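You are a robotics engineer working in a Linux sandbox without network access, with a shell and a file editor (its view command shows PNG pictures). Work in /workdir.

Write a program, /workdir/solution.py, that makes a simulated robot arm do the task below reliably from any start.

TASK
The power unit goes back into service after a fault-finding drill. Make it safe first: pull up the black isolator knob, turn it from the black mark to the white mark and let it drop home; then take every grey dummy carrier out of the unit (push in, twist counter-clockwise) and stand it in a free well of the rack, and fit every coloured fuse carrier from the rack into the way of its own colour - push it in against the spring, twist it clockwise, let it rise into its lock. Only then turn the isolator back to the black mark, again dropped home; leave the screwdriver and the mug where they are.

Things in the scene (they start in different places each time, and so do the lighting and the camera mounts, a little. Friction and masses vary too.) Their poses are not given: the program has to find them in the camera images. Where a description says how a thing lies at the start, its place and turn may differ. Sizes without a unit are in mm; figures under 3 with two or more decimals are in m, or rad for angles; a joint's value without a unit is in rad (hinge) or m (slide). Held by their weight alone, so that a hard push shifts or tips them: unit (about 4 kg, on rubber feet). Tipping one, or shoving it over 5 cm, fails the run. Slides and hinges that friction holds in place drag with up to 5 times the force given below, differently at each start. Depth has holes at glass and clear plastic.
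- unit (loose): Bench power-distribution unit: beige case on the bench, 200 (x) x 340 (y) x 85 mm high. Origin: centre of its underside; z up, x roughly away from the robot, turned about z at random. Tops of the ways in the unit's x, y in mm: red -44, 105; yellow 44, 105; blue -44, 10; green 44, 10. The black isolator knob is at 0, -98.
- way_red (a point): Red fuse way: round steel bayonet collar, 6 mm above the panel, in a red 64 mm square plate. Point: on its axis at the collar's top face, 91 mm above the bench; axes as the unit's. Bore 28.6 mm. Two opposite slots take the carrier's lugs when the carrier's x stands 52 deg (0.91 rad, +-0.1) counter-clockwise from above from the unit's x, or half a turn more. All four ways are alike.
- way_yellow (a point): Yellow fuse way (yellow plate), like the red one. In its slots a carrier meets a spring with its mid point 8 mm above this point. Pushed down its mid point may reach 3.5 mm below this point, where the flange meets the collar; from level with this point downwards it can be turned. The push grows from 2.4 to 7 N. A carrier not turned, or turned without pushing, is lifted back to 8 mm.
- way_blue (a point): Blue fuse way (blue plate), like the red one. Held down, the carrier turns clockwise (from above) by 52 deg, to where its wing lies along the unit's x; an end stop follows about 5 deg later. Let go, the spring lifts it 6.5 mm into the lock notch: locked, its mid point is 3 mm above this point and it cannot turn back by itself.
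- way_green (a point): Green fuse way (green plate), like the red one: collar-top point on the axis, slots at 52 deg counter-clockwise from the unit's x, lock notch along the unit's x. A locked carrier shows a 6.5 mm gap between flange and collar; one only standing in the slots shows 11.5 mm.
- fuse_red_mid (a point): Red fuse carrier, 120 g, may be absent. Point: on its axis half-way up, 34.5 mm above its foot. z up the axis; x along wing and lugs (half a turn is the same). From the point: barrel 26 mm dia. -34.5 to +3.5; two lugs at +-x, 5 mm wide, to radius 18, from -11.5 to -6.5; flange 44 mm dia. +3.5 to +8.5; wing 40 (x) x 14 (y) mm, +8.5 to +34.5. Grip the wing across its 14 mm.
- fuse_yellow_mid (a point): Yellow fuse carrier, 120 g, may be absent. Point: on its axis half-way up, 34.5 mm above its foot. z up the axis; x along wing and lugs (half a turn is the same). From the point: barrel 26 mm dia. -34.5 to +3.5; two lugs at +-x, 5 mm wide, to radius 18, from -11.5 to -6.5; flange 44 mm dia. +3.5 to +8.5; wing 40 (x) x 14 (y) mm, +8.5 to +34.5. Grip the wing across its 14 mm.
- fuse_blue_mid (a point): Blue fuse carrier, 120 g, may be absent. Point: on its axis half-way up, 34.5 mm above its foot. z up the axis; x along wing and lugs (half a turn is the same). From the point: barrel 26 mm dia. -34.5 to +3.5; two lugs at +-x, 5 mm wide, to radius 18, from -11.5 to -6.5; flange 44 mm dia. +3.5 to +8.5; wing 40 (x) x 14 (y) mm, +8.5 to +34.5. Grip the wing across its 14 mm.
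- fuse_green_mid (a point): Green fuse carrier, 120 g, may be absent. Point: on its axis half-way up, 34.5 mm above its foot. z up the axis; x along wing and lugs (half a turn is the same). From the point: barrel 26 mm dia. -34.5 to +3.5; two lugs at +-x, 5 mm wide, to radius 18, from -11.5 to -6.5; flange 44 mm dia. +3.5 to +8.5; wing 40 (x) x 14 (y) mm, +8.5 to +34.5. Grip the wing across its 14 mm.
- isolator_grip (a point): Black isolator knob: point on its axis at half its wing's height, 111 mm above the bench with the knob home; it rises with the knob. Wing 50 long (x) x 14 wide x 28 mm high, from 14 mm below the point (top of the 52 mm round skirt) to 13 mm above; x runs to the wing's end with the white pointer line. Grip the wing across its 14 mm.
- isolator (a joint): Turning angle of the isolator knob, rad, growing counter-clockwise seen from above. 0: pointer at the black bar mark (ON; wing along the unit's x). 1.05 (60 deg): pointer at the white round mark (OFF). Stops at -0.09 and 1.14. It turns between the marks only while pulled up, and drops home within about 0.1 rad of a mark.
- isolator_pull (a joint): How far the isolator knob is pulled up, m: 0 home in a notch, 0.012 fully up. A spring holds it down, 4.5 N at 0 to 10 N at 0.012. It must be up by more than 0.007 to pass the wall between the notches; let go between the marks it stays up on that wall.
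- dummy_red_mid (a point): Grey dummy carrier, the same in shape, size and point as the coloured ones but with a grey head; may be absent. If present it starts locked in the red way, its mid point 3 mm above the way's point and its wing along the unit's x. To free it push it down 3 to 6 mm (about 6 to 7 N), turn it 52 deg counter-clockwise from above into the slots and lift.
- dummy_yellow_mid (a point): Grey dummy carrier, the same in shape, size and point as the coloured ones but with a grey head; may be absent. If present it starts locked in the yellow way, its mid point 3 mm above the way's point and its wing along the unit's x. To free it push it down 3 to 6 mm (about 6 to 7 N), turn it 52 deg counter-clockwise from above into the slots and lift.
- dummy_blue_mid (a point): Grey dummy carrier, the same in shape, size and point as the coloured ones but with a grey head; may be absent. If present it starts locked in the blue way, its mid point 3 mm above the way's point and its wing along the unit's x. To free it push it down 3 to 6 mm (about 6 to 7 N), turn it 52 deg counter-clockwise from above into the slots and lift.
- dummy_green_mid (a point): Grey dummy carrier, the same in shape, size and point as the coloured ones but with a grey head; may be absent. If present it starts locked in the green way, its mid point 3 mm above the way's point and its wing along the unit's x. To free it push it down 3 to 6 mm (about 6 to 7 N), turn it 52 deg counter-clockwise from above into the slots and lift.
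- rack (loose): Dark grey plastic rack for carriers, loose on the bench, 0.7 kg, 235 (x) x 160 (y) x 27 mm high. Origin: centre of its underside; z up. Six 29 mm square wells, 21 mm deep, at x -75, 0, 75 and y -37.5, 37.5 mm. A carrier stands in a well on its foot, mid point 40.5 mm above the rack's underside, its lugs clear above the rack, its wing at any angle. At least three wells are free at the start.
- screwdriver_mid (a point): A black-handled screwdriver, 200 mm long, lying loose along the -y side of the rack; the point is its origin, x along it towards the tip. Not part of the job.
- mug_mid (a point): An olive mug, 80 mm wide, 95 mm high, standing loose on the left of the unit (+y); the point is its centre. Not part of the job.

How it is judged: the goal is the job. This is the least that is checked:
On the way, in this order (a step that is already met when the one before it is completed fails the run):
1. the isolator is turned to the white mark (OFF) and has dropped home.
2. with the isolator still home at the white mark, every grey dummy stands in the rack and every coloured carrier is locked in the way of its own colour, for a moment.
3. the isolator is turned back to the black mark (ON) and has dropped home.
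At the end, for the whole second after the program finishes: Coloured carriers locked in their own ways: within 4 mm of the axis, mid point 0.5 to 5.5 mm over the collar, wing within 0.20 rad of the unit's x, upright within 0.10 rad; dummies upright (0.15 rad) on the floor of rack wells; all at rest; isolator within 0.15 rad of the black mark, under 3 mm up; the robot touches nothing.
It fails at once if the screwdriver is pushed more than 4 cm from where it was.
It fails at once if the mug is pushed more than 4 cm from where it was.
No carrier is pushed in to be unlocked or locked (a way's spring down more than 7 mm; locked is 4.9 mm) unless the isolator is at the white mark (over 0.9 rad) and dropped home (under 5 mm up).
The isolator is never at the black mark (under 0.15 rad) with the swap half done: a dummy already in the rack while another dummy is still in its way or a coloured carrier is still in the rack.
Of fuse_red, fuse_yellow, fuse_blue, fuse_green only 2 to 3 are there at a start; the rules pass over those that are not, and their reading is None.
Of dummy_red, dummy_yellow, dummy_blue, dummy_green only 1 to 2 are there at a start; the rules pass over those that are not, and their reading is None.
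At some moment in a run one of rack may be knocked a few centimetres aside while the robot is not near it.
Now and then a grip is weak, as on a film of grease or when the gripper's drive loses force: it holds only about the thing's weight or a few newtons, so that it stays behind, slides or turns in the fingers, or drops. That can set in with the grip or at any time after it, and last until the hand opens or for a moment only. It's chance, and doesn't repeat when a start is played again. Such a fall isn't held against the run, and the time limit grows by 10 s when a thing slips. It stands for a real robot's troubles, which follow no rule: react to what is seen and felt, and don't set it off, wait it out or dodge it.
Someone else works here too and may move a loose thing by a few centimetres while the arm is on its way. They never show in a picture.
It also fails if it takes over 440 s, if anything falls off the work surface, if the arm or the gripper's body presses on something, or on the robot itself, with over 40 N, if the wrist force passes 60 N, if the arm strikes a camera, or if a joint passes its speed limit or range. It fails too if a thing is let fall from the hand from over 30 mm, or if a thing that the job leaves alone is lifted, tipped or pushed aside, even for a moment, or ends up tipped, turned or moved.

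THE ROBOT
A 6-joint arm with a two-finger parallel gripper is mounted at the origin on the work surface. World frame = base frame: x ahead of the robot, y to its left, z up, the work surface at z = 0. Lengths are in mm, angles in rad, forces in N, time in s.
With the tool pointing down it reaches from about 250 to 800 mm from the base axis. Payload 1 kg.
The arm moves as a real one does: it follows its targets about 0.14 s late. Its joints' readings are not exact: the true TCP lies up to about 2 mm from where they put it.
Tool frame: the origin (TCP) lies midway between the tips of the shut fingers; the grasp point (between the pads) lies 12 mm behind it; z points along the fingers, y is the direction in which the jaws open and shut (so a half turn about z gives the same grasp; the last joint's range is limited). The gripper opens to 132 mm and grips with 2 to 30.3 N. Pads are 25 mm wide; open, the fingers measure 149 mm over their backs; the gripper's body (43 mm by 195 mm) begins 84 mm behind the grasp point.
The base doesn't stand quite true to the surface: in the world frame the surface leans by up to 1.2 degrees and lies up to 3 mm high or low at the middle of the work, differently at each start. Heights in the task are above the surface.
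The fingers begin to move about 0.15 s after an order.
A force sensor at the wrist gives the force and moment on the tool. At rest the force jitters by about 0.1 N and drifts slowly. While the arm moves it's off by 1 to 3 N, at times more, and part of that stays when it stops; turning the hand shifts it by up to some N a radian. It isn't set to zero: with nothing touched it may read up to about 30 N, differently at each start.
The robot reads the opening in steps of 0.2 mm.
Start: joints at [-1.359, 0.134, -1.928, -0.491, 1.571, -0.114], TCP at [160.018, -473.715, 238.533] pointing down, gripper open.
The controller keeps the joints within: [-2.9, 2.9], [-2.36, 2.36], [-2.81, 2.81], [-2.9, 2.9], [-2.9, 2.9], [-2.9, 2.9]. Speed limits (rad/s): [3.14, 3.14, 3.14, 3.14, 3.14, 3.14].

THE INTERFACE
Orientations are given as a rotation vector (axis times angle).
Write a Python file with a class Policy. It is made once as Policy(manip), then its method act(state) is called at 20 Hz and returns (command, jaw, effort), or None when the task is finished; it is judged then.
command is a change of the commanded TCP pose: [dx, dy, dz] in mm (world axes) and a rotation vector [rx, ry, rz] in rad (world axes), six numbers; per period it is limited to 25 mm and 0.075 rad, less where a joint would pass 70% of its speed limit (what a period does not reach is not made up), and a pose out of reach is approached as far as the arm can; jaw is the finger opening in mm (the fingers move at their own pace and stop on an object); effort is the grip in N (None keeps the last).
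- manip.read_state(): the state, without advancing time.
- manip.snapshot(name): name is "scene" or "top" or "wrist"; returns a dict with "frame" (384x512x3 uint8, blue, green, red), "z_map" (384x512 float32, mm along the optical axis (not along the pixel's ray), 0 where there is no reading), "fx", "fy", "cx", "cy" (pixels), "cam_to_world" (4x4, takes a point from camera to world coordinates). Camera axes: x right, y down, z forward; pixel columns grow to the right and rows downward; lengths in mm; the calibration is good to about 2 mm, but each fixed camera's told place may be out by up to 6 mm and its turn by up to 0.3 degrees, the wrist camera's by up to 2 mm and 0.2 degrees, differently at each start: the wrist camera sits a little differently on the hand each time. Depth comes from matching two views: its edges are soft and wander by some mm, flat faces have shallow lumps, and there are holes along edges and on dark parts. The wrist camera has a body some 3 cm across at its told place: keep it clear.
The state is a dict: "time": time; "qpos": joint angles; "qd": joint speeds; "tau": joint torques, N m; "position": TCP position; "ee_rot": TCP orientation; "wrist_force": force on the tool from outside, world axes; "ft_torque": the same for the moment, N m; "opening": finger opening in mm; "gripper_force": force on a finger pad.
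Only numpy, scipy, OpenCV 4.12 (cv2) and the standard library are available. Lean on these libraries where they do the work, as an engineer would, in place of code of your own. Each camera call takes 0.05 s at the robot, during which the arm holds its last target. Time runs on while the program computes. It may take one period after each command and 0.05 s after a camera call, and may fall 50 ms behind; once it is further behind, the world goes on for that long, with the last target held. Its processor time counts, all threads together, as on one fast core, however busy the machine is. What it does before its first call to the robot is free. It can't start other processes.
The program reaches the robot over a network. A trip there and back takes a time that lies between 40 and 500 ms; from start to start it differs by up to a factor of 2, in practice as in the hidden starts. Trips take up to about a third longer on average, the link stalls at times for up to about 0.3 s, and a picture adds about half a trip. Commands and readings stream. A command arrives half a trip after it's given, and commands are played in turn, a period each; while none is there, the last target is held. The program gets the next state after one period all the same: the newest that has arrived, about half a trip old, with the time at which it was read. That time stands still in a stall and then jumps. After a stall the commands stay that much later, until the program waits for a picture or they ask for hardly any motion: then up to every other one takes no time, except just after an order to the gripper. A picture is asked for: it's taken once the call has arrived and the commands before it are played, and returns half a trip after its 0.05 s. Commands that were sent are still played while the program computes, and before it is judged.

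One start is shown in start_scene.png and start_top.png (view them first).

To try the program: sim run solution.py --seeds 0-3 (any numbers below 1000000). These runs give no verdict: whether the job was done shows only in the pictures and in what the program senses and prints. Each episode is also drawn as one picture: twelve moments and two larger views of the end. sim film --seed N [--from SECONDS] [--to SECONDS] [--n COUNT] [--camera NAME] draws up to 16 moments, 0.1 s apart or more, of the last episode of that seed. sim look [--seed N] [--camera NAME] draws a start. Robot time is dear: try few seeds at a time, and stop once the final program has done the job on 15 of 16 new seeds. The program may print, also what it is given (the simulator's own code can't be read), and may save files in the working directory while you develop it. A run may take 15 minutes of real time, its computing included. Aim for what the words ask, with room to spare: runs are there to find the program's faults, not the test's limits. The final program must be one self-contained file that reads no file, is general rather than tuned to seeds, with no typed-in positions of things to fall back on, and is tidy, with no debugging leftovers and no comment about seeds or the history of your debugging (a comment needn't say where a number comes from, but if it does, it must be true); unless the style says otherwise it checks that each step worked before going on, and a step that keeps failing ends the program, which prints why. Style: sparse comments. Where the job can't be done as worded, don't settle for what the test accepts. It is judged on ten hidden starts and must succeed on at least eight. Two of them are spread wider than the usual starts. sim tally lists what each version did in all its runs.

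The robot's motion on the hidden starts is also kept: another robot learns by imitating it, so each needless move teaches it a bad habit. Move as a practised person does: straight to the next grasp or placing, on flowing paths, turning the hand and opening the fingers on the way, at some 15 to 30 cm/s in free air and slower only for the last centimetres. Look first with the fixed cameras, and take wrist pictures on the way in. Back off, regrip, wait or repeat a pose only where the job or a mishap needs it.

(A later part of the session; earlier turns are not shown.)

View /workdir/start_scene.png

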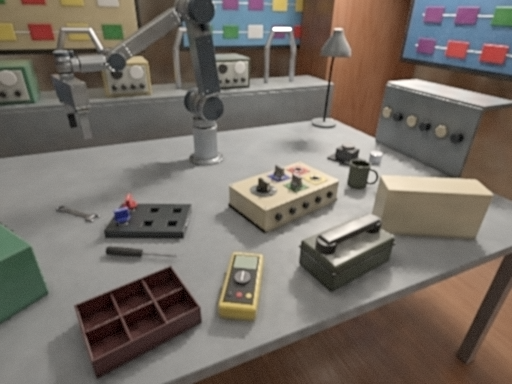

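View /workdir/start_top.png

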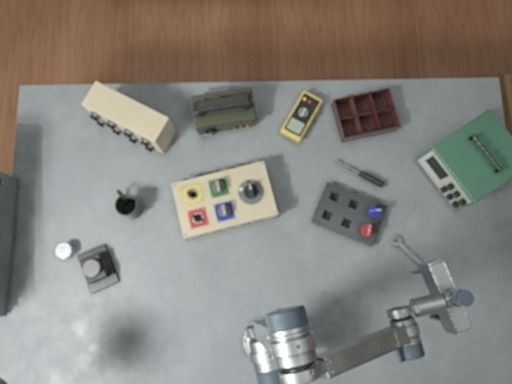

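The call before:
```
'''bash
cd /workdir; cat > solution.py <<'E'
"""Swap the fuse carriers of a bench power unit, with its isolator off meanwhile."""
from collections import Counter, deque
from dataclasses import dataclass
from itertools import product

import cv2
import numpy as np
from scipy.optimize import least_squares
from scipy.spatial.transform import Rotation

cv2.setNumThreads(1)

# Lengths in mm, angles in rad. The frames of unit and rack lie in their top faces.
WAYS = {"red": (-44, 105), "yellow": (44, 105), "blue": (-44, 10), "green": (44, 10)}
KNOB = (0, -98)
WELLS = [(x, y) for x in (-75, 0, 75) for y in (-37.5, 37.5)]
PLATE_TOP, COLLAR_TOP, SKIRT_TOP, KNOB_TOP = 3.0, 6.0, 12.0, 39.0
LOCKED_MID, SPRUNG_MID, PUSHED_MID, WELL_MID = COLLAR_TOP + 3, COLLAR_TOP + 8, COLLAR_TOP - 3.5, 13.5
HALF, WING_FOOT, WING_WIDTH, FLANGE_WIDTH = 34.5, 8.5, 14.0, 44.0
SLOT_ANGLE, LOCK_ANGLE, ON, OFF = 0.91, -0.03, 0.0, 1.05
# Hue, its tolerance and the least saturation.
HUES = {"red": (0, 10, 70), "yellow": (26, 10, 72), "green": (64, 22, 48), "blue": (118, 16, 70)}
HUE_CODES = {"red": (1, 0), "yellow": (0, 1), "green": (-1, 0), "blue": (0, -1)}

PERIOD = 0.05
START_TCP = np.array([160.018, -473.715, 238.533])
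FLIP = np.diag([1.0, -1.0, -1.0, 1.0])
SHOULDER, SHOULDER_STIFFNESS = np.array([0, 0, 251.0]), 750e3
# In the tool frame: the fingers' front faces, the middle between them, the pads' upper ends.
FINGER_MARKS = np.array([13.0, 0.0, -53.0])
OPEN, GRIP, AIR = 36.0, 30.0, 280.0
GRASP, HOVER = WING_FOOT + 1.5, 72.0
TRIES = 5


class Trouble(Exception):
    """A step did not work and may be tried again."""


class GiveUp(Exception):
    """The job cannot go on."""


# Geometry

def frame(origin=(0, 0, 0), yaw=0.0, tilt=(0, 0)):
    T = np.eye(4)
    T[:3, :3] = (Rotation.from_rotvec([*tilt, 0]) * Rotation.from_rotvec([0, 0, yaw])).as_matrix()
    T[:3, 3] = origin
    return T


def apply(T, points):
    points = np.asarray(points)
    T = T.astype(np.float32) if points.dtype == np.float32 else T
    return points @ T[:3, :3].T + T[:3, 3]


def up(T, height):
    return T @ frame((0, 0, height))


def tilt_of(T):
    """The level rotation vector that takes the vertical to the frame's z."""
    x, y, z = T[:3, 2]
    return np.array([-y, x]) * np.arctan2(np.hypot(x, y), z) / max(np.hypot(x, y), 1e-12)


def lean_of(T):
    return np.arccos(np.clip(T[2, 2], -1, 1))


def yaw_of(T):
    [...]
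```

        # Only rims whose wall is hidden make a sharp step.
        hidden = ((apply(inv(T), view.pose[:3, 3]) - points) * normals).sum(1) < 0
        filled = np.where(np.isnan(heights), cv2.medianBlur(np.nan_to_num(heights, nan=-10), 5), heights)
        T = align(view, T, points[hidden], normals[hidden], np.clip(filled, -21, 0), heights)
        if T is None:
            return None
        outer = hidden & (self.beyond(points) > -1)
        dark = -np.log(cv2.cvtColor(view.bgr, cv2.COLOR_BGR2GRAY).astype(np.float32) + 5)
        fine = align(view, T, points[outer], normals[outer], dark, heights, (2, 2))
        return fine if fine is not None and norm(fine[:3, 3] - T[:3, 3]) < 0.8 else T


def finger_offset(p, opening):
    """How far off the camera sees the open fingers, from its points in the tool frame."""
    x, y, z = p[(abs(p - (0, 0, -42)) < (20, opening / 2 + 14, 32)).all(-1)].T
    pad = (z > -45) & (abs(x) < 8) & (y > 0)
    if pad.sum() < 100:
        return None
    side = np.median(y[pad]) - opening / 2
    gap = abs(y - side) - opening / 2
    front = (gap > 4) & (gap < 7.5) & (x > 8)
    ledge = (gap > 0.8) & (gap < 2.0) & (abs(x) < 9) & (abs(z - FINGER_MARKS[2]) < 5)
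    if min(front.sum(), ledge.sum()) < 15:
        return None
    return np.array([np.median(x[front]), side, np.median(z[ledge])]) - FINGER_MARKS


# Carriers

def carrier_distance(p):
    """Signed distance from a carrier's surface, of points in its frame."""
    def solid(*beyond):
        beyond = np.stack(beyond)
        return norm(np.maximum(beyond, 0), axis=0) + np.minimum(beyond.max(0), 0)

    x, y, z = p[..., 0], p[..., 1], p[..., 2]
    r = np.hypot(x, y)
    return np.minimum.reduce([solid(abs(x) - 20, abs(y) - 7, abs(z - 20) - 14.5), solid(r - 22, abs(z - 6) - 2.5),
                              solid(r - 13, abs(z + 14) - 20.5), solid(abs(x) - 18, abs(y) - 2.5, abs(z + 9) - 2.5)])


def carrier_skin():
    p = np.stack(np.meshgrid(*[np.arange(-36, 36.1, 1.5)] * 3), -1).reshape(-1, 3)
    p = p[abs(carrier_distance(p) + 0.5) < 0.7]
    return p[np.random.default_rng(0).choice(len(p), 900, replace=False)]


SKIN = carrier_skin()


def thin(points, count):
    return points[np.linspace(0, len(points) - 1, min(count, len(points))).astype(int)].astype(float)


def fit_carrier(points, T, scales=(2, 0.5), count=700):
    """A carrier's pose fitted to points from a guess, and the share of the points that lie on it."""
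    p = apply(inv(T), thin(points, count))

    def nudge(x):
        step = np.eye(4)
        step[:3, :3], step[:3, 3] = cv2.Rodrigues(x[3:] / 25)[0], x[:3]
        return step

    def misfit(x):
        step = nudge(x)
        return np.r_[carrier_distance((p - step[:3, 3]) @ step[:3, :3]), 0.1 * x]

    x = np.zeros(6)
    for scale in scales:
        x = least_squares(misfit, x, loss="soft_l1" if scale > 1 else "cauchy", f_scale=scale, max_nfev=12, ftol=1e-3).x
    return T @ nudge(x), np.mean(abs(misfit(x)[:-6]) < 1.3)


def fit_fallen(view, T, points):
    """The pose in frame T of a carrier lying any way up among the points, or None."""
    turns = Rotation.random(500, random_state=0).as_matrix()
    few, camera = thin(points, 100), apply(inv(T), view.pose[:3, 3])
    middle = few.mean(0) - 11 * unit_vector(camera - few.mean(0))
    starts = middle - turns @ (0, 0, 4)
    misses = np.minimum(abs(carrier_distance((few - starts[:, None]) @ turns)), 8).mean(1)
    best = (0.55, None)
    for i in np.argsort(misses)[:10]:
        guess = frame(starts[i])
        guess[:3, :3] = turns[i]
        pose, share = fit_carrier(points, guess, (4, 1), 250)
        depth = view.sample(view.local[..., 2], T @ pose, SKIN[None], cv2.INTER_NEAREST)[0]
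        seen_through = np.mean(depth > apply(inv(view.pose) @ T @ pose, SKIN)[:, 2] + 5)
        if share - 2 * seen_through > best[0]:
            best = (share - 2 * seen_through, pose)
    return None if best[1] is None else fit_carrier(points, best[1], (0.7,))[0]


def wing_of(points):
    """Centre of the top face and direction of an upright wing, from points on it."""
    top = points[points[:, 2] > np.percentile(points[:, 2], 95) - 3]
    spread = np.linalg.eigh(np.cov(top[:, :2].T))[1]
    return np.r_[top[:, :2].mean(0), np.median(top[:, 2])], wrap(np.arctan2(spread[1, 1], spread[0, 1]), np.pi)


@dataclass(eq=False)
class Seat:
    """A way or a well, and what is known of the carrier in it (its pose in the frame of the box)."""
    box: Box
    place: tuple
    colour: str = None
    kind: str = None
    pose: np.ndarray = None
    checked: bool = False
    guessed: bool = True

    @property
    def rest(self):
        return frame((*self.place, LOCKED_MID if self.colour else WELL_MID))

    @property
    def position(self):
        return self.box.at(self.place)[:3, 3]

    @property
    def home(self):
        off = inv(self.rest) @ self.pose
        seated = norm(off[:2, 3]) < 3.5 and abs(off[2, 3]) < 1.6 and lean_of(off) < 0.08
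        return seated and (not self.colour or abs(wrap(yaw_of(off), np.pi)) < 0.15)


# Room for the hand round a fallen carrier

class Relief:
    """The highest point over each patch of the bench, spread sideways by a margin."""
    CELL, SHAPE = 3, (400, 600)

    def __init__(self, points, margin):
        self.cells = np.zeros(self.SHAPE, np.float32)
        np.maximum.at(self.cells, self.index(points), points[:, 2].astype(np.float32))
        size = 2 * round(margin / self.CELL) + 1
        self.cells = cv2.dilate(self.cells, cv2.getStructuringElement(cv2.MORPH_ELLIPSE, (size, size)))

    def index(self, points):
        cell = np.nan_to_num(points[..., :2]) / self.CELL + np.divide(self.SHAPE, 2)
        return tuple(np.moveaxis(np.clip(cell, 0, np.subtract(self.SHAPE, 1)).astype(int), -1, 0))

    def under(self, points):
        return self.cells[self.index(points)]

    def gap(self, points):
        return (points[:, 2] - self.under(points)).min()


def finger_points(opening):
    sides = [s * (opening / 2 + t) for s in (-1, 1) for t in (0, 4, 8.5)]
    return np.array(list(product(np.linspace(-13, 13, 7), sides, np.arange(0, 96, 5))))


def body_points(T):
    """Points under the gripper's body, camera and wrist at a hand pose; None if the arm cannot take it."""
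    body = [*product((-22, 22), np.linspace(-98, 98, 9), (92, 165)), *product((55, 95), (-3, 38), (135, 175))]
    wrist = apply(T, (0, 0, 216))
    heading = np.arctan2(wrist[1], wrist[0]) - np.arcsin(min(57 / np.hypot(*wrist[:2]), 1))
    left = np.array([-np.sin(heading), np.cos(heading), 0])
    elbow_end = wrist - 156 * unit_vector(np.cross(left, T[:3, 2])) - 57 * left
    turn = wrap(yaw_of(T) - heading)
    if not 230 < norm(elbow_end - SHOULDER) < 670 or abs(turn) > 2.3 or np.hypot(*elbow_end[:2]) < 150:
        return None
    ball = 55 * np.array([(0, 0, -1), (0.8, 0, -0.6), (-0.8, 0, -0.6), (0, 0.8, -0.6), (0, -0.8, -0.6)])
    return np.vstack([apply(T, body), *(centre + ball for centre in np.linspace(wrist, elbow_end, 4))])


def fallen_grasps(C):
    """Hand poses on a loose carrier, best first, each with the width that it closes on."""
    axis, vertical = C[:3, 2], np.array([0, 0, 1.0])

    def round_jaw(centre, jaw, lean, depth):
        top = Rotation.from_rotvec(jaw * lean).apply(unit_vector(vertical - jaw * jaw[2]))
        for y in (-jaw, jaw):
            T = frame(centre - depth * top)
            T[:3, :3] = np.c_[np.cross(y, top), y, top]
            yield T

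    if lean_of(C) < 0.9:
        for yaw in (0, np.pi):
            yield C @ frame((0, 0, GRASP), yaw), WING_WIDTH
    across = unit_vector(np.cross(vertical, axis + 1e-6))
    for lean in (0.7, 0.9, 0.5, 0.3, 0, -0.3):
        for T in round_jaw(apply(C, (0, 0, 6)), across, lean, 7):
            yield T, FLANGE_WIDTH
    if abs(axis[2]) < 0.6:
        for jaw, lean in product((axis, unit_vector(axis * (1, 1, 0.4))), (0, 0.35, -0.35)):
            for T in round_jaw(C[:3, 3], jaw, lean, 6):
                yield T, 2 * HALF


# Moving

class Arm:
    """Streams smoothed straight moves. Poses are those of the hand: the tool frame with z turned upward."""
    WINDOW = np.hanning(9)[1:-1] / np.hanning(9).sum()

    def __init__(self, state):
        self.state = state
        self.recent, self.lifts = deque(maxlen=len(self.WINDOW)), deque(maxlen=4)
        self.jaw, self.guard = state["opening"], None
        start = self.measured
        # The arm starts sagging a little below its first target.
        if norm(start[:3, 3] - START_TCP) < 3:
            start = frame(START_TCP, yaw_of(start))
        self.reset(self.coordinates(start))

    @staticmethod
    def matrix(pose):
        return frame(pose[:3], pose[3], pose[4:])

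    @staticmethod
    def coordinates(T):
        return np.r_[T[:3, 3], bearing_of(T) + wrap(yaw_of(T) - bearing_of(T)), tilt_of(T)]

    @property
    def target(self):
        return self.matrix(self.goal)

    @property
    def measured(self):
        return tool_pose(self.state) @ FLIP

    @property
    def lift(self):
        """The smoothed upward force on the hand, not set to zero."""
        return np.mean(self.lifts)

    def reset(self, pose):
        self.goal = self.sent = pose
        self.recent.extend([pose] * len(self.WINDOW))
        self.guard = None

    def tick(self, count=1):
        for _ in range(count):
            self.recent.append(self.goal)
            pose = self.WINDOW @ np.array(self.recent)
            turn = Rotation.from_matrix(self.matrix(pose)[:3, :3] @ self.matrix(self.sent)[:3, :3].T)
            command = np.r_[pose[:3] - self.sent[:3], turn.as_rotvec()]
            self.sent = pose
            yield command, self.jaw, GRIP
            self.lifts.append(self.state["wrist_force"][2])
            if self.guard:
                self.guard()

    def flush(self):
        yield from self.tick(len(self.WINDOW) - 1)

    def until(self, condition, seconds):
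        for _ in range(round(seconds / PERIOD)):
            if condition():
                return True
            yield from self.tick()
        return condition()

    def near(self, distance, angle):
        off = inv(self.target) @ self.measured
        return norm(off[:3, 3]) < distance and Rotation.from_matrix(off[:3, :3]).magnitude() < angle

    def follow(self, poses, speed, spin=1.2):
        path = np.array([self.goal, *poses])
        legs = np.diff(path, axis=0)
        spin = min(spin, 0.7) if norm(path[:, 4:], axis=1).max() > 0.3 else spin
        times = np.maximum(norm(legs[:, :3], axis=1) / speed, (abs(legs[:, 3]) + norm(legs[:, 4:], axis=1)) / spin)
        times = np.r_[0, np.cumsum(times + 1e-6)]
        for t in np.linspace(0, times[-1], max(round(times[-1] / PERIOD + 0.3), 1) + 1)[1:]:
            self.goal = np.array([np.interp(t, times, column) for column in path.T])
            yield from self.tick()

    def move(self, T, speed, spin=1.2):
        yield from self.follow([self.coordinates(T)], speed, spin)

    def travel(self, T, start_clear, end_clear):
        """Arc over to T; below the two clear heights the hand goes straight up and down."""
        first, last = self.goal, self.coordinates(T)
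        span = norm(last[:2] - first[:2])
        if span > 12 or norm(last[4:] - first[4:]) > 0.3:
            leave, arrive = first.copy(), last.copy()
            leave[2], arrive[2] = max(first[2], start_clear), max(last[2] + 15, end_clear)
            share = min(80 / max(span, 1), 0.4)
            crest = leave + (arrive - leave) * (share if leave[2] < arrive[2] else 1 - share)
            crest[2] = max(leave[2], arrive[2])
            if span > 250 or leave[2] < start_clear + 1 or arrive[2] < end_clear + 1:
                yield from self.follow([leave, crest, arrive], AIR)
            else:
                yield from self.follow([arrive], AIR)
        yield from self.follow([last], 150)


def braced(T, load):
    """The target that holds the hand at T while a downward load makes the shoulder give."""
    x, y = T[:2, 3]
    return frame(SHOULDER, 0, np.array([y, -x]) * load / SHOULDER_STIFFNESS) @ frame(-SHOULDER) @ T


class Job:
    def __init__(self, manip, state):
        self.manip, self.arm = manip, Arm(state)
        self.unit, self.rack = Unit(), Rack()
        self.ways = {colour: Seat(self.unit, place, colour) for colour, place in WAYS.items()}
        self.wells = [Seat(self.rack, place) for place in WELLS]
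        self.seats = [*self.ways.values(), *self.wells]
        self.knob_angle, self.knob_lift, self.knob_checked = ON, 0.0, False
        self.held, self.grip, self.width = None, frame((0, 0, -GRASP)), WING_WIDTH
        self.box, self.engaged = None, False
        self.lost, self.lost_at = [], None
        self.top, self.bench, self.clutter, self.top_shift = None, None, None, None
        self.mount, self.offsets = None, []

    def log(self, *a): pass  #DBG

    # Seeing

    def first_look(self):
        self.top = view = View(self.manip.snapshot("top"))
        self.mount = inv(tool_pose(self.arm.state)) @ self.manip.snapshot("wrist")["cam_to_world"]
        self.bench = level(view, frame((450, 0, 0)), (350, 600), (15, 8, 5, 5))
        if self.bench is None or not (self.unit.find(view, self.bench) and self.rack.find(view, self.bench)):
            raise GiveUp("the unit or the rack is not in the top picture")
        points = {box: view.points(box.pose) for box in (self.unit, self.rack)}
        p = view.points(self.bench)
        others = (self.unit.beyond(points[self.unit]) > 15) & (self.rack.beyond(points[self.rack]) > 15)
        self.clutter = p[others & (p[..., 2] > 12) & (p[..., 2] < 220) & ~self.arm_in_top(p)]
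        for seat in self.seats:
            p = points[seat.box][(points[seat.box][..., 2] > 18) & (points[seat.box][..., 2] < 60)]
            mask = (points[seat.box][..., 2] > 18) & (points[seat.box][..., 2] < 60)
            near = norm(p[:, :2] - seat.place, axis=1) < 26
            if near.sum() > 15:
                mask[mask] = near
                wing = p[near & (p[:, 2] > np.percentile(p[near, 2], 95) - 12)] * (1, 1, 0)
                seat.kind = "grey" if seat.colour else view.colour(mask)
                seat.pose = seat.rest @ frame(yaw=0 if seat.colour else wing_of(wing)[1])
        self.log("first", [(s.kind, None if s.pose is None else float(round(yaw_of(s.pose), 2))) for s in self.seats], self.unit.pose[:3, 3], self.rack.pose[:3, 3])  #DBG

    @staticmethod
    def arm_in_top(points):
        return cv2.dilate((points[..., 2] > 220).astype(np.uint8), np.ones((9, 9))) > 0

    def wrist_view(self):
        """Take a wrist picture; the open fingers in it correct the camera's told place."""
        arm = self.arm
        yield from arm.flush()
        view = View(self.manip.snapshot("wrist"))
        arm.state = self.manip.read_state()
        view.tool = view.pose @ inv(self.mount)
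        p = apply(self.mount, view.local)
        if not self.held and abs(arm.state["opening"] - OPEN) < 1 and len(self.offsets) < 5:
            if (offset := finger_offset(p, arm.state["opening"])) is not None:
                self.offsets.append(offset)
                self.log("offset", offset)  #DBG
        shift = -np.median(self.offsets, axis=0) if self.offsets else np.zeros(3)
        view.pose = view.tool @ frame(shift) @ self.mount
        hand = (p[..., 2] < 5) | (norm(p, axis=-1) < (58 if self.held else 0))
        view.hand = cv2.dilate(hand.astype(np.uint8), np.ones((7, 7))) > 0
        if not (yield from arm.until(lambda: arm.near(12, 0.06), 1.5)):
            arm.reset(arm.coordinates(arm.measured))
            raise Trouble("the arm did not reach its pose")
        if self.held:
            self.measure_grip(view)
        return view

    def measure_grip(self, view):
        """The held carrier's pose in the hand."""
        p = view.points(view.tool @ FLIP).reshape(-1, 3)
        p = p[(abs(p) < 55).all(1)]
        p = p[(abs(p[:, 1]) < self.width / 2 - 2) | (p[:, 0] > 16) | (p[:, 2] < -4)]
        p = p[carrier_distance(apply(inv(self.grip), p)) < 20]
        if len(p) < 400:
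            self.lose()
            raise Trouble("the carrier is not in the hand")
        grip, share = fit_carrier(p, self.grip, count=1500)
        if share < 0.75 and (other := fit_fallen(view, view.tool @ FLIP, p)) is not None:
            grip = other
        self.log("grip", grip[:3, 3], round(yaw_of(grip), 3), np.degrees(tilt_of(grip)), round(share, 2), len(p))  #DBG
        # On a wing the pads fix all but the sliding and pitching between them.
        self.grip = frame((grip[0, 3], 0, grip[2, 3]), 0, (0, tilt_of(grip)[1])) if self.width == WING_WIDTH else grip

    def record(self, seat, kind, pose):
        if kind != seat.kind:
            if seat.kind and not seat.guessed:
                self.lost.append(seat.kind)
                self.lost_at = seat.position
            if kind in self.lost:
                self.lost.remove(kind)
        seat.kind, seat.pose, seat.checked, seat.guessed = kind, pose, True, False

    def survey(self, view, box):
        """Locate a box in a wrist picture and read its seats and knob. Returns whether it showed."""
        before = box.pose
        if not box.track(view):
            return False
        self.log("track", box.name, box.pose[:3, 3], round(yaw_of(box.pose), 4), tilt_of(box.pose) * 1000)  #DBG
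        if self.top_shift is None:
            shift = box.pose[:3, 3] - before[:3, 3]
            self.top_shift = shift if norm(shift[:2]) < 18 else shift * (0, 0, 1)
            self.bench = frame(self.top_shift) @ self.bench
            self.rack.pose = frame(self.top_shift) @ self.rack.pose
        p = view.points(box.pose)
        raised = (p[..., 2] > 10) & (p[..., 2] < 80) & ~view.hand
        p = p[raised]
        for seat in self.seats:
            mid = seat.rest[2, 3]
            if seat.box is not box or not view.shows(box.pose, seat.place, mid + WING_FOOT, mid + HALF):
                continue
            near = norm(p[:, :2] - seat.place, axis=1) < 27
            if near.sum() < 200:
                self.record(seat, None, None)
                continue
            top, yaw = wing_of(p[near])
            pose, share = fit_carrier(p[near], frame(top - (0, 0, HALF), yaw))
            foot = apply(pose, (0, 0, -HALF))
            if share > 0.7 and norm(foot[:2] - seat.place) < 6 and foot[2] < box.rim - 3 and lean_of(pose) < 0.3:
                mask = raised.copy()
                mask[raised] = near
                self.record(seat, view.colour(mask), pose)
            else:
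                seat.checked = False
            self.log("seat", seat.colour or seat.place, seat.kind, seat.checked, pose[:3, 3] - seat.rest[:3, 3], round(yaw_of(pose), 3), np.degrees(tilt_of(pose)), round(share, 2))  #DBG
        if box is self.unit and view.shows(box.pose, KNOB, SKIRT_TOP, KNOB_TOP):
            near = norm(p[:, :2] - KNOB, axis=1) < 30
            if near.sum() > 300:
                top, yaw = wing_of(p[near])
                self.log("knob", top - (*KNOB, KNOB_TOP), yaw)  #DBG
                if norm(top[:2] - KNOB) < 6 and abs(top[2] - KNOB_TOP - 6) < 9:
                    self.knob_angle, self.knob_lift = 0.5 + wrap(yaw - 0.5, np.pi), top[2] - KNOB_TOP
                    self.knob_checked = True
        return True

    def knob_at(self, angle):
        return abs(self.knob_angle - angle) < 0.13 and self.knob_lift < 2

    def clearance(self, box):
        """The height at which the hand and its load pass over everything on a box, or on the bench."""
        load = HALF + GRASP if self.held else 0
        return (box or self.unit).pose[2, 3] + WELL_MID + HALF + 18 + load + (0 if box else 20)

    def go(self, box, T):
        self.engaged = False
        yield from self.arm.travel(T, self.clearance(self.box), self.clearance(box))
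        self.box = box

    def look(self, box, aim, tolerance=25):
        """Go to the hand pose aim() over a box and take a picture there; follow if the box has moved."""
        for _ in range(3):
            target = aim()
            yield from self.go(box, target)
            view = yield from self.wrist_view()
            if not self.survey(view, box):
                yield from self.refind(box)
            elif norm(aim()[:2, 3] - target[:2, 3]) < tolerance:
                return
        raise Trouble(f"the {box.name} could not be located")

    def refind(self, box):
        yield from self.go(box, box.at((0, 0), 210, self.arm.goal[3] - yaw_of(box.pose)))
        view = yield from self.wrist_view()
        if not self.survey(view, box):
            view = View(self.manip.snapshot("top"))
            view.pose[:3, 3] += 0 if self.top_shift is None else self.top_shift
            before = box.pose
            if box.find(view, self.bench) and abs(wrap(yaw_of(box.pose) - yaw_of(before))) > np.pi / 2:
                box.pose = box.pose @ frame(yaw=np.pi) if box is self.rack else before

    @staticmethod
    def vantage(place, other):
        """Where to look down at a place so that another one shows too."""
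        if other is None:
            return place
        line = np.subtract(other, place)
        return place + line * max(0, 1 - 110 / norm(line))

    # Handling

    def watch(self, doing, push=np.inf):
        """Stop the step if the hand is loaded too much or its grip gives way."""
        arm = self.arm
        force, moment = arm.state["wrist_force"], arm.state["ft_torque"][2]

        def guard():
            state = arm.state
            if self.held and state["opening"] < self.width - 4:
                raise Trouble(f"the {self.held} thing slipped out while {doing}")
            if self.held and self.engaged and (state["opening"] > self.width + 1.7 or state["gripper_force"] < GRIP / 3):
                raise Trouble(f"the grip gave way while {doing}")
            load = state["wrist_force"] - force
            if abs(load[2]) > push or norm(load) > 35 or self.engaged and abs(state["ft_torque"][2] - moment) > 0.6:
                raise Trouble(f"the hand met resistance while {doing}")
        arm.guard = guard

    def lose(self):
        if self.held != "knob":
            self.lost.append(self.held)
            self.lost_at = self.arm.measured[:3, 3]
        self.held, self.arm.guard = None, None
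        self.arm.jaw = OPEN

    def grasp(self, T, kind, width=WING_WIDTH):
        arm = self.arm
        self.watch("reaching down", 12)
        yield from arm.move(up(T, 36), 180)
        yield from arm.move(up(T, 10), 100)
        yield from arm.move(T, 45)
        yield from arm.tick(3)
        arm.jaw, arm.guard, self.engaged = 0, None, True
        closed = yield from arm.until(lambda: arm.state["gripper_force"] > GRIP / 2 and arm.state["opening"] < width + 6, 1.6)
        tolerance = 1.2 if width == WING_WIDTH else 6
        if not (closed and (yield from arm.until(lambda: abs(arm.state["opening"] - width) < tolerance, 0.5))):
            raise Trouble("the fingers did not get a firm grip")
        self.log("grasp", arm.state["opening"], arm.state["gripper_force"], apply(inv(T), arm.measured[:3, 3]))  #DBG
        self.held, self.grip = kind, frame((0, 0, -GRASP))
        self.width = width if width == WING_WIDTH else arm.state["opening"]

    def release(self, rise=0.0):
        arm = self.arm
        arm.jaw, arm.guard, self.held = self.width + OPEN - WING_WIDTH, None, None
        self.grip, self.width = frame((0, 0, -GRASP)), WING_WIDTH
        T = up(arm.target, rise)
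        yield from arm.move(T, 25)
        yield from arm.tick(5)
        yield from arm.move(up(T, 34), 140)
        arm.jaw, self.engaged = OPEN, False

    def hand_at(self, box, place, height, yaw):
        """The hand pose that puts a carrier's mid point at a height over a place."""
        return box.at(place, height, yaw) @ inv(self.grip)

    def carry_to(self, seat, height, yaw, speed, spin=1.2):
        yield from self.arm.move(self.hand_at(seat.box, seat.place, height, yaw), speed, spin)

    def mid_height(self, box):
        return (inv(box.pose) @ self.arm.measured @ self.grip)[2, 3]

    def wing_yaw(self, seat):
        """Of the two ways round to grip a wing, the one that needs the least turning."""
        yaw = yaw_of(seat.pose)
        if seat.colour:
            return 0.45 + wrap(yaw - 0.45, np.pi)
        base, bearing = yaw_of(self.rack.pose), bearing_of(self.rack.at(seat.place))
        options = bearing + wrap(base + yaw + np.array([0, np.pi]) - bearing)
        cost = abs(options - self.arm.goal[3]) + abs(options - yaw_of(self.unit.pose) - SLOT_ANGLE)
        cost += 0.2 * abs(options - bearing) + 10 * (abs(options - bearing) > 2.5)
        return options[cost.argmin()] - base

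    def pick(self, seat):
        """Grip the carrier in a seat. Returns its pose, or None if the picture calls for another step."""
        kind, yaw, box = seat.kind, self.wing_yaw(seat), seat.box
        place = self.vantage(seat.place, KNOB if seat.colour and not self.knob_checked else None)
        seat.checked = False
        yield from self.look(box, lambda: self.hand_at(box, place, seat.rest[2, 3] + HOVER, yaw), 90)
        if not seat.checked:
            yield from self.inspect(seat)
        if seat.colour and not self.knob_checked:
            yield from self.inspect_knob()
        if seat.kind != kind or seat.colour and not self.knob_at(OFF):
            return None
        pose = frame(seat.pose[:3, 3], self.wing_yaw(seat), tilt_of(seat.pose) if lean_of(seat.pose) > 0.035 else (0, 0))
        yield from self.grasp(up(box.pose @ pose, GRASP), kind)
        seat.checked = False
        return pose

    def twist(self, way, start, end):
        """Push the held carrier down against the spring and turn it."""
        self.watch("turning a carrier", 25)
        yield from self.carry_to(way, PUSHED_MID, start, 28)
        yield from self.arm.tick(6)
        yield from self.carry_to(way, PUSHED_MID, end, 28, 1.0)
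        yield from self.arm.tick(4)

    def withdraw(self, seat, yaw):
        self.watch("lifting a carrier", 18)
        yield from self.carry_to(seat, seat.box.rim + 20, yaw, 55)
        yield from self.carry_to(seat, seat.box.rim + HALF + 5, yaw, 120)
        seat.kind, seat.pose, seat.checked, self.engaged = None, None, True, False
        self.watch("carrying")

    def insert(self, seat, yaw):
        """Bring the held carrier's foot into an empty seat."""
        arm, box = self.arm, seat.box
        entry = box.rim + HALF
        yield from self.look(box, lambda: self.hand_at(box, seat.place, entry + 35, yaw), 10)
        if seat.kind:
            return False
        self.watch("lowering a carrier", 10)
        yield from self.carry_to(seat, entry + 16, yaw, 80)
        yield from self.carry_to(seat, entry + 4, yaw, 40)

        # Readings come late, so the target stays close to the rim until the foot is felt to have passed it.
        def inside():
            return self.mid_height(box) < entry - 2.5
        lead = np.clip(28 * (seat.position[:2] ** 2).sum() / SHOULDER_STIFFNESS, 5, 11)
        for height in np.arange(entry + 3.2, entry - lead, -0.8):
            yield from self.carry_to(seat, height, yaw, 20)
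            if inside():
                break
        if not (yield from arm.until(inside, 1.5)):
            raise Trouble("the carrier did not enter its seat")
        seat.kind, seat.pose, seat.checked, seat.guessed = self.held, seat.rest @ frame(yaw=yaw), False, False
        self.engaged = True
        self.watch("lowering a carrier", 14)
        return True

    def lock(self, way, yaw):
        yield from self.twist(way, yaw, LOCK_ANGLE)
        way.pose = way.rest
        yield from self.release(4)

    def recover(self):
        """Take the load off the hand and come clear of whatever it was at."""
        arm = self.arm
        arm.guard = None
        if self.held and arm.state["opening"] < self.width - 4:
            self.lose()
        if self.engaged or not arm.near(100, 1) or not arm.near(3, 0.05) and not self.lost:
            here = arm.coordinates(arm.measured)
            arm.reset(arm.sent)
            if self.engaged:
                arm.jaw, self.held = self.width + OPEN - WING_WIDTH, None
            if norm(here[:2] - arm.goal[:2]) < 15:
                yield from arm.follow([here], 150)
        if self.engaged:
            yield from arm.tick(5)
            yield from self.release()
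        elif not self.held:
            self.grip, self.width = frame((0, 0, -GRASP)), WING_WIDTH
        if self.held:
            self.watch("carrying")

    # Steps

    def turn_knob(self, angle):
        arm, unit = self.arm, self.unit
        unchecked = next((way.place for way in self.ways.values() if way.kind and not way.checked and not way.guessed), None)
        place = self.vantage(KNOB, unchecked)
        self.knob_checked = False
        yield from self.look(unit, lambda: unit.at(place, KNOB_TOP + 52, self.knob_angle), 90)
        if not self.knob_checked:
            yield from self.inspect_knob()
        if self.knob_at(angle) or angle == ON and self.swap_step():
            return
        start, low = self.knob_angle, SKIRT_TOP + 2
        free = arm.lift
        yield from self.grasp(unit.at(KNOB, low + self.knob_lift, start), "knob")
        self.knob_checked = False
        self.watch("turning the knob", 25)
        for load in (12, 22):
            yield from arm.move(braced(unit.at(KNOB, low + 11, start), load), 40)
            if (yield from arm.until(lambda: (inv(unit.pose) @ arm.measured)[2, 3] > low + 8.5, 1.4)):
                break
        else:
            raise Trouble("the knob did not come up")
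        self.log("pull", free - arm.lift, load)  #DBG
        if free - arm.lift < 4.5:
            raise Trouble("the fingers slid on the knob")
        yield from arm.move(braced(unit.at(KNOB, low + 11, angle), load), 40, 1.0)
        yield from arm.tick(5)
        self.knob_angle, self.knob_lift = angle, 0.0
        yield from self.release()

    def inspect_knob(self):
        yaw = self.arm.goal[3] - yaw_of(self.unit.pose)
        yield from self.look(self.unit, lambda: self.unit.at(KNOB, KNOB_TOP + 55, yaw))
        if not self.knob_checked:
            raise Trouble("the knob could not be read")

    def inspect(self, seat):
        yaw = self.wing_yaw(seat)
        yield from self.look(seat.box, lambda: self.hand_at(seat.box, seat.place, seat.rest[2, 3] + HOVER + 20, yaw))
        if not seat.checked:
            self.record(seat, None, None)
            raise Trouble("a carrier is not standing in its seat")

    def empty_way(self, way):
        if (pose := (yield from self.pick(way))) is None:
            return
        yaw = yaw_of(pose)
        if pose[2, 3] < SPRUNG_MID - 2:
            yield from self.twist(way, yaw, yaw := SLOT_ANGLE)
            yield from self.carry_to(way, SPRUNG_MID, yaw, 30)
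            if not (yield from self.arm.until(lambda: self.arm.near(20, 0.04), 1.5)):
                raise Trouble("the carrier did not turn")
        yield from self.withdraw(way, yaw)

    def empty_well(self, well):
        if (pose := (yield from self.pick(well))) is None:
            return
        self.grip = frame((0, 0, -GRASP)) @ frame(apply(inv(frame(pose[:3, 3], yaw_of(pose))), (*well.place, pose[2, 3])))
        yield from self.withdraw(well, yaw_of(pose))
        self.grip = frame((0, 0, -GRASP))

    def stand_in_rack(self):
        arm, following = self.arm, self.next_fuse()
        ends = (arm.goal[:3], following.position if following else arm.goal[:3])
        well = min((w for w in self.wells if not w.kind), key=lambda w: sum(norm(w.position - p) for p in ends))
        yaw = self.wing_yaw(following) if following else arm.goal[3] - yaw_of(self.rack.pose)
        if not (yield from self.insert(well, yaw)):
            return
        yield from self.carry_to(well, WELL_MID, yaw, 35)
        yield from arm.tick(3)
        if not (yield from arm.until(lambda: self.mid_height(self.rack) < WELL_MID + 4, 1.5)):
            raise Trouble("the carrier did not reach the floor of its well")
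        well.checked = True
        yield from self.release()

    def fit_fuse(self):
        way = self.ways[self.held]
        if not (yield from self.insert(way, SLOT_ANGLE)):
            return
        yield from self.carry_to(way, SPRUNG_MID, SLOT_ANGLE, 45)
        if self.grip[2, 3] < -GRASP - 2 or lean_of(self.grip) > 0.15:
            # It has slid in the fingers and would slide back under the push, so it is gripped afresh.
            way.pose = frame((*way.place, SPRUNG_MID), SLOT_ANGLE)
            yield from self.arm.tick(4)
            yield from self.release()
        else:
            yield from self.lock(way, SLOT_ANGLE)

    def relock(self, way):
        if (pose := (yield from self.pick(way))) is None:
            return
        yaw = yaw_of(pose)
        if pose[2, 3] > SPRUNG_MID - 2:
            self.watch("turning a carrier", 25)
            yield from self.carry_to(way, pose[2, 3], yaw := SLOT_ANGLE, 28, 1.0)
        yield from self.lock(way, yaw)

    # Fallen carriers

    def likely_places(self):
        """Where to look for a fallen carrier: what is new in the top picture, then round where it was lost."""
        view = View(self.manip.snapshot("top"))
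        view.pose[:3, 3] += self.top_shift
        p = view.points(self.bench)
        new = (self.top.local[..., 2] - view.local[..., 2] > 14) & (p[..., 2] > 14) & ~self.arm_in_top(p)
        new &= ~self.explained(view, 14)
        spots = [apply(self.bench, p[blob].mean(0)) for blob in blobs(new, 25)]
        spots = sorted((s for s in spots if 220 < norm(s[:2]) < 780), key=lambda s: norm(s[:2] - self.lost_at[:2]))
        ring = [self.lost_at + (x, y, 0) for x, y in ((0, 0), (-130, 0), (0, 200), (130, 0), (0, -200))]
        return [s[:2] for s in spots[:2] + ring]

    def explained(self, view, margin):
        """The pixels that belong to the boxes, the knob and the carriers in their seats."""
        mask = np.zeros(view.local.shape[:2], bool)
        for box in (self.unit, self.rack):
            p = view.points(box.pose)
            mask |= (box.beyond(p) < margin) & (p[..., 2] < box.rim + margin)
            for place in (s.place for s in self.seats if s.box is box and s.kind):
                mask |= (norm(p[..., :2] - place, axis=-1) < 21 + margin) & (p[..., 2] < 55)
            if box is self.unit:
                mask |= (norm(p[..., :2] - KNOB, axis=-1) < 24 + margin) & (p[..., 2] < KNOB_TOP + margin)
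        return mask

    def spot_fallen(self, place, height):
        """Look down at a place. Returns the picture, and the kind and pose of a loose carrier in it."""
        bearing = np.arctan2(place[1], place[0])
        stand = np.clip(norm(place) - 25, 300, 700) * unit_vector(place)
        yield from self.go(None, frame((*stand, height), bearing))
        view = yield from self.wrist_view()
        for box in (self.unit, self.rack):
            self.survey(view, box)
        here = self.bench @ frame(apply(inv(self.bench), (*place, 0)) * (1, 1, 0))
        if (local := level(view, here, (250, 250))) is not None and norm(local[:3, 3] - here[:3, 3]) < 8:
            self.bench = local @ inv(here) @ self.bench
        p = view.points(self.bench)
        loose = (p[..., 2] > 7) & (p[..., 2] < 180) & ~view.hand & ~self.explained(view, 4)
        clutter = Relief(self.clutter, 6).under(p)
        loose &= (clutter == 0) | (p[..., 2] > clutter + 6)
        pixel = (np.nanmedian(view.local[..., 2]) / view.focal[0]) ** 2
        for blob in sorted(blobs(loose, 450 / pixel), key=np.sum, reverse=True)[:4] if self.lost else ():
            if (pose := fit_fallen(view, self.bench, p[blob])) is not None:
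                self.log("fallen", view.colour(blob), (self.bench @ pose)[:3, 3], np.degrees(lean_of(pose)), blob.sum() * pixel)  #DBG
                return view, view.colour(blob), self.bench @ pose
        return view, None, None

    def obstacles(self, view, C):
        """Bench-frame points of what the picture shows besides a carrier, and of everything else known."""
        p = view.points(self.bench)
        seen = p[(p[..., 2] > 3) & (p[..., 2] < 220) & ~view.hand & (cv2.morphologyEx(
            np.nan_to_num(p[..., 2]), cv2.MORPH_GRADIENT, np.ones((3, 3))) < 12)]
        seen = seen[carrier_distance(apply(inv(C) @ self.bench, seen)) > 4]
        tops = [apply(box.pose, grid(*box.half, 2.5).reshape(-1, 3)) for box in (self.unit, self.rack)]
        wings = [apply(s.box.pose @ s.pose, SKIN) for s in self.seats if s.kind]
        knob = apply(self.unit.at(KNOB, KNOB_TOP), grid(22, 22, 4).reshape(-1, 3))
        close = np.vstack([seen, apply(inv(self.bench), np.vstack(tops))])
        return close, np.vstack([close, self.clutter, apply(inv(self.bench), np.vstack([knob, *wings]))])

    def has_room(self, T, opening, fine, coarse):
        body = body_points(T)
        if body is None or coarse.gap(apply(inv(self.bench), body)) < 8:
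            return False
        return fine.gap(apply(inv(self.bench) @ T, finger_points(opening))) > 1

    def free_spot(self, grip, C, upright, things, fine, coarse):
        """The nearest clear place to stand or lay a carrier, as its pose there."""
        cells = grid(330, 570, 30).reshape(-1, 3)
        reach = norm(apply(self.bench, cells)[:, :2], axis=1)
        cells = cells[(Relief(things, 85).under(cells) < 10) & (reach > 330) & (reach < 620) & (apply(self.bench, cells)[:, 0] > 150)]
        now = inv(self.bench) @ C
        attitude = frame(yaw=yaw_of(now), tilt=(0, 0) if upright else tilt_of(now))
        height = HALF if upright else 1 - apply(attitude, SKIN)[:, 2].min()
        options = product(cells, np.arange(-3, 3.1, 0.5))
        for cell, turn in sorted(options, key=lambda o: norm(o[0][:2] - now[:2, 3]) + 80 * abs(o[1])):
            pose = self.bench @ frame((*cell[:2], height), turn) @ attitude
            if self.has_room(pose @ inv(grip), 70, fine, coarse):
                return pose
        return None

    def retrieve(self):
        """Find a fallen carrier. Take it by the wing, or else stand it up on the bench first."""
        arm, C = self.arm, None
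        for place in self.likely_places():
            view, kind, C = yield from self.spot_fallen(place, self.unit.pose[2, 3] + 110)
            if C is not None or not self.lost:
                break
        if C is not None and (norm(C[:2, 3] - arm.goal[:2]) > 70 or not view.shows(frame(C[:3, 3]), (0, 0), -10, 10)):
            view, kind, C = yield from self.spot_fallen(C[:2, 3], self.unit.pose[2, 3] + 110)
        if not self.lost:
            return
        if C is None:
            raise Trouble("the fallen carrier was not found")
        kind = kind if kind in self.lost else self.lost[0]
        self.lost_at = C[:3, 3]
        close, things = self.obstacles(view, C)
        fine, coarse = Relief(close, 2), Relief(things, 18)
        for play, (T, width) in product((20, 8), sorted(fallen_grasps(C), key=lambda g: g[1] + (abs(wrap(yaw_of(g[0]) - arm.goal[3])) > 2))):
            if all(self.has_room(up(T, back), width + play, fine, coarse) for back in (0, 20, 40, 60)):
                grip = inv(T) @ C
                spot = C if width == WING_WIDTH else self.free_spot(grip, C, lean_of(grip) < 1.15, things, fine, coarse)
                if spot is not None:
                    break
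        else:
            raise Trouble("there is no room to grip the fallen carrier")
        self.log("NOTE retrieve", kind, C[:3, 3], np.degrees(lean_of(C)), width, play, np.degrees(lean_of(T)), spot[:3, 3], np.degrees(lean_of(spot)))  #DBG
        arm.jaw = width + play
        yield from self.go(None, up(T, 60))
        yield from arm.flush()
        yield from self.grasp(T, kind, width)
        self.lost.remove(kind)
        self.engaged = False
        self.watch("lifting a fallen carrier")
        if width == WING_WIDTH:
            yield from arm.move(up(T, 25), 80)
            return
        self.grip = grip
        yield from arm.move(frame((0, 0, 20)) @ T, 80)
        yield from self.set_down(spot)

    def set_down(self, spot):
        arm = self.arm
        yield from self.go(None, frame((0, 0, 35)) @ spot @ inv(self.grip))
        view = yield from self.wrist_view()
        under = spot[:3, 3] - self.bench[:3, 2] * apply(inv(self.bench), spot[:3, 3])[2]
        floor = level(view, frame(under, 0, tilt_of(self.bench)), (120, 120))
        if floor is not None:
            spot = frame(floor[:3, 3] - under) @ spot
        # The wing's turn about the carrier's axis does not matter here.
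        held = arm.target @ self.grip
        turn = Rotation.align_vectors([spot[:3, 2]], [held[:3, 2]])[0].as_matrix()
        spot[:3, :3] = turn @ held[:3, :3]
        T = spot @ inv(self.grip)
        self.watch("setting a carrier down", 12)
        yield from arm.move(frame((0, 0, 8)) @ T, 60)
        yield from arm.move(T, 20)
        yield from arm.until(lambda: arm.near(1.5, 0.03), 1.5)
        self.lost.append(self.held)
        self.lost_at = spot[:3, 3]
        yield from self.release()

    # The plan

    def next_fuse(self):
        ready = [w for w in self.wells if w.kind in self.ways and not self.ways[w.kind].kind]
        return max(ready, key=lambda w: WAYS[w.kind][1], default=None)

    def swap_step(self):
        """The next step of the swap and its arguments, or None when it is complete."""
        if self.held:
            return (self.fit_fuse,) if self.held in self.ways and not self.ways[self.held].kind else (self.stand_in_rack,)
        if self.lost:
            return (self.retrieve,)
        for seat in self.seats:
            if seat.kind == (seat.colour or "grey") and not seat.home:
                return (self.relock if seat.colour else self.empty_well), seat
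        wrong, fuse = [w for w in self.ways.values() if w.kind not in (None, w.colour)], self.next_fuse()
        if wrong and (self.box is self.unit or not fuse):
            waiting = [w.kind for w in self.wells]
            return self.empty_way, min(wrong, key=lambda w: (w.colour not in waiting, w.place[1]))
        return (self.empty_well, fuse) if fuse else None

    def next_step(self):
        step = self.swap_step()
        if step:
            return step if self.held or self.knob_at(OFF) else (self.turn_knob, OFF)
        unchecked = [s for s in self.seats if s.kind and not s.checked]
        if unchecked and (self.box is not self.unit or len(unchecked) > 1 or self.knob_at(ON)):
            return self.inspect, unchecked[0]
        if not self.knob_at(ON):
            return self.turn_knob, ON
        return None if self.knob_checked else (self.inspect_knob,)

    def run(self):
        tries = Counter()
        try:
            self.first_look()
            self.arm.jaw = OPEN
            while step := self.next_step():
                key = (*step, self.held, *self.lost)
                tries[key] += 1
                if tries[key] > TRIES + (3 if self.lost else 0):
                    raise GiveUp(f"the step {step[0].__name__} keeps failing")
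                self.log("STEP", step[0].__name__, [getattr(a, "colour", None) or getattr(a, "place", a) for a in step[1:]], self.held, self.lost)  #DBG
                try:
                    yield from step[0](*step[1:])
                except Trouble as trouble:
                    print(f"{self.arm.state['time']:.1f} s: {trouble}")
                    self.log("trouble", trouble)  #DBG
                    yield from self.recover()
            print("Done: the carriers are swapped and the isolator is on.")
        except GiveUp as reason:
            print(f"Stopped: {reason}.")
            yield from self.arm.flush()


class Policy:
    def __init__(self, manip):
        self.manip, self.job, self.steps = manip, None, None

    def act(self, state):
        if self.job is None:
            self.job = Job(self.manip, state)
            self.steps = self.job.run()
        self.job.arm.state = state
        return next(self.steps, None)
E
mv solution.py dev.py; cat > mk.sh <<'E'
grep -v '#DBG' dev.py | cat -s > /dev/null
python3 - <<'P'
import re
s=open('dev.py').read()
s=s.replace("    def log(self, *a): pass  #DBG\n\n","")
open('solution.py','w').write(''.join(l for l in s.splitlines(True) if '#DBG' not in l))
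P
cat dev.py dbgtail.py > dbg.py
E
sh mk.sh; python3 -c "import solution"
```

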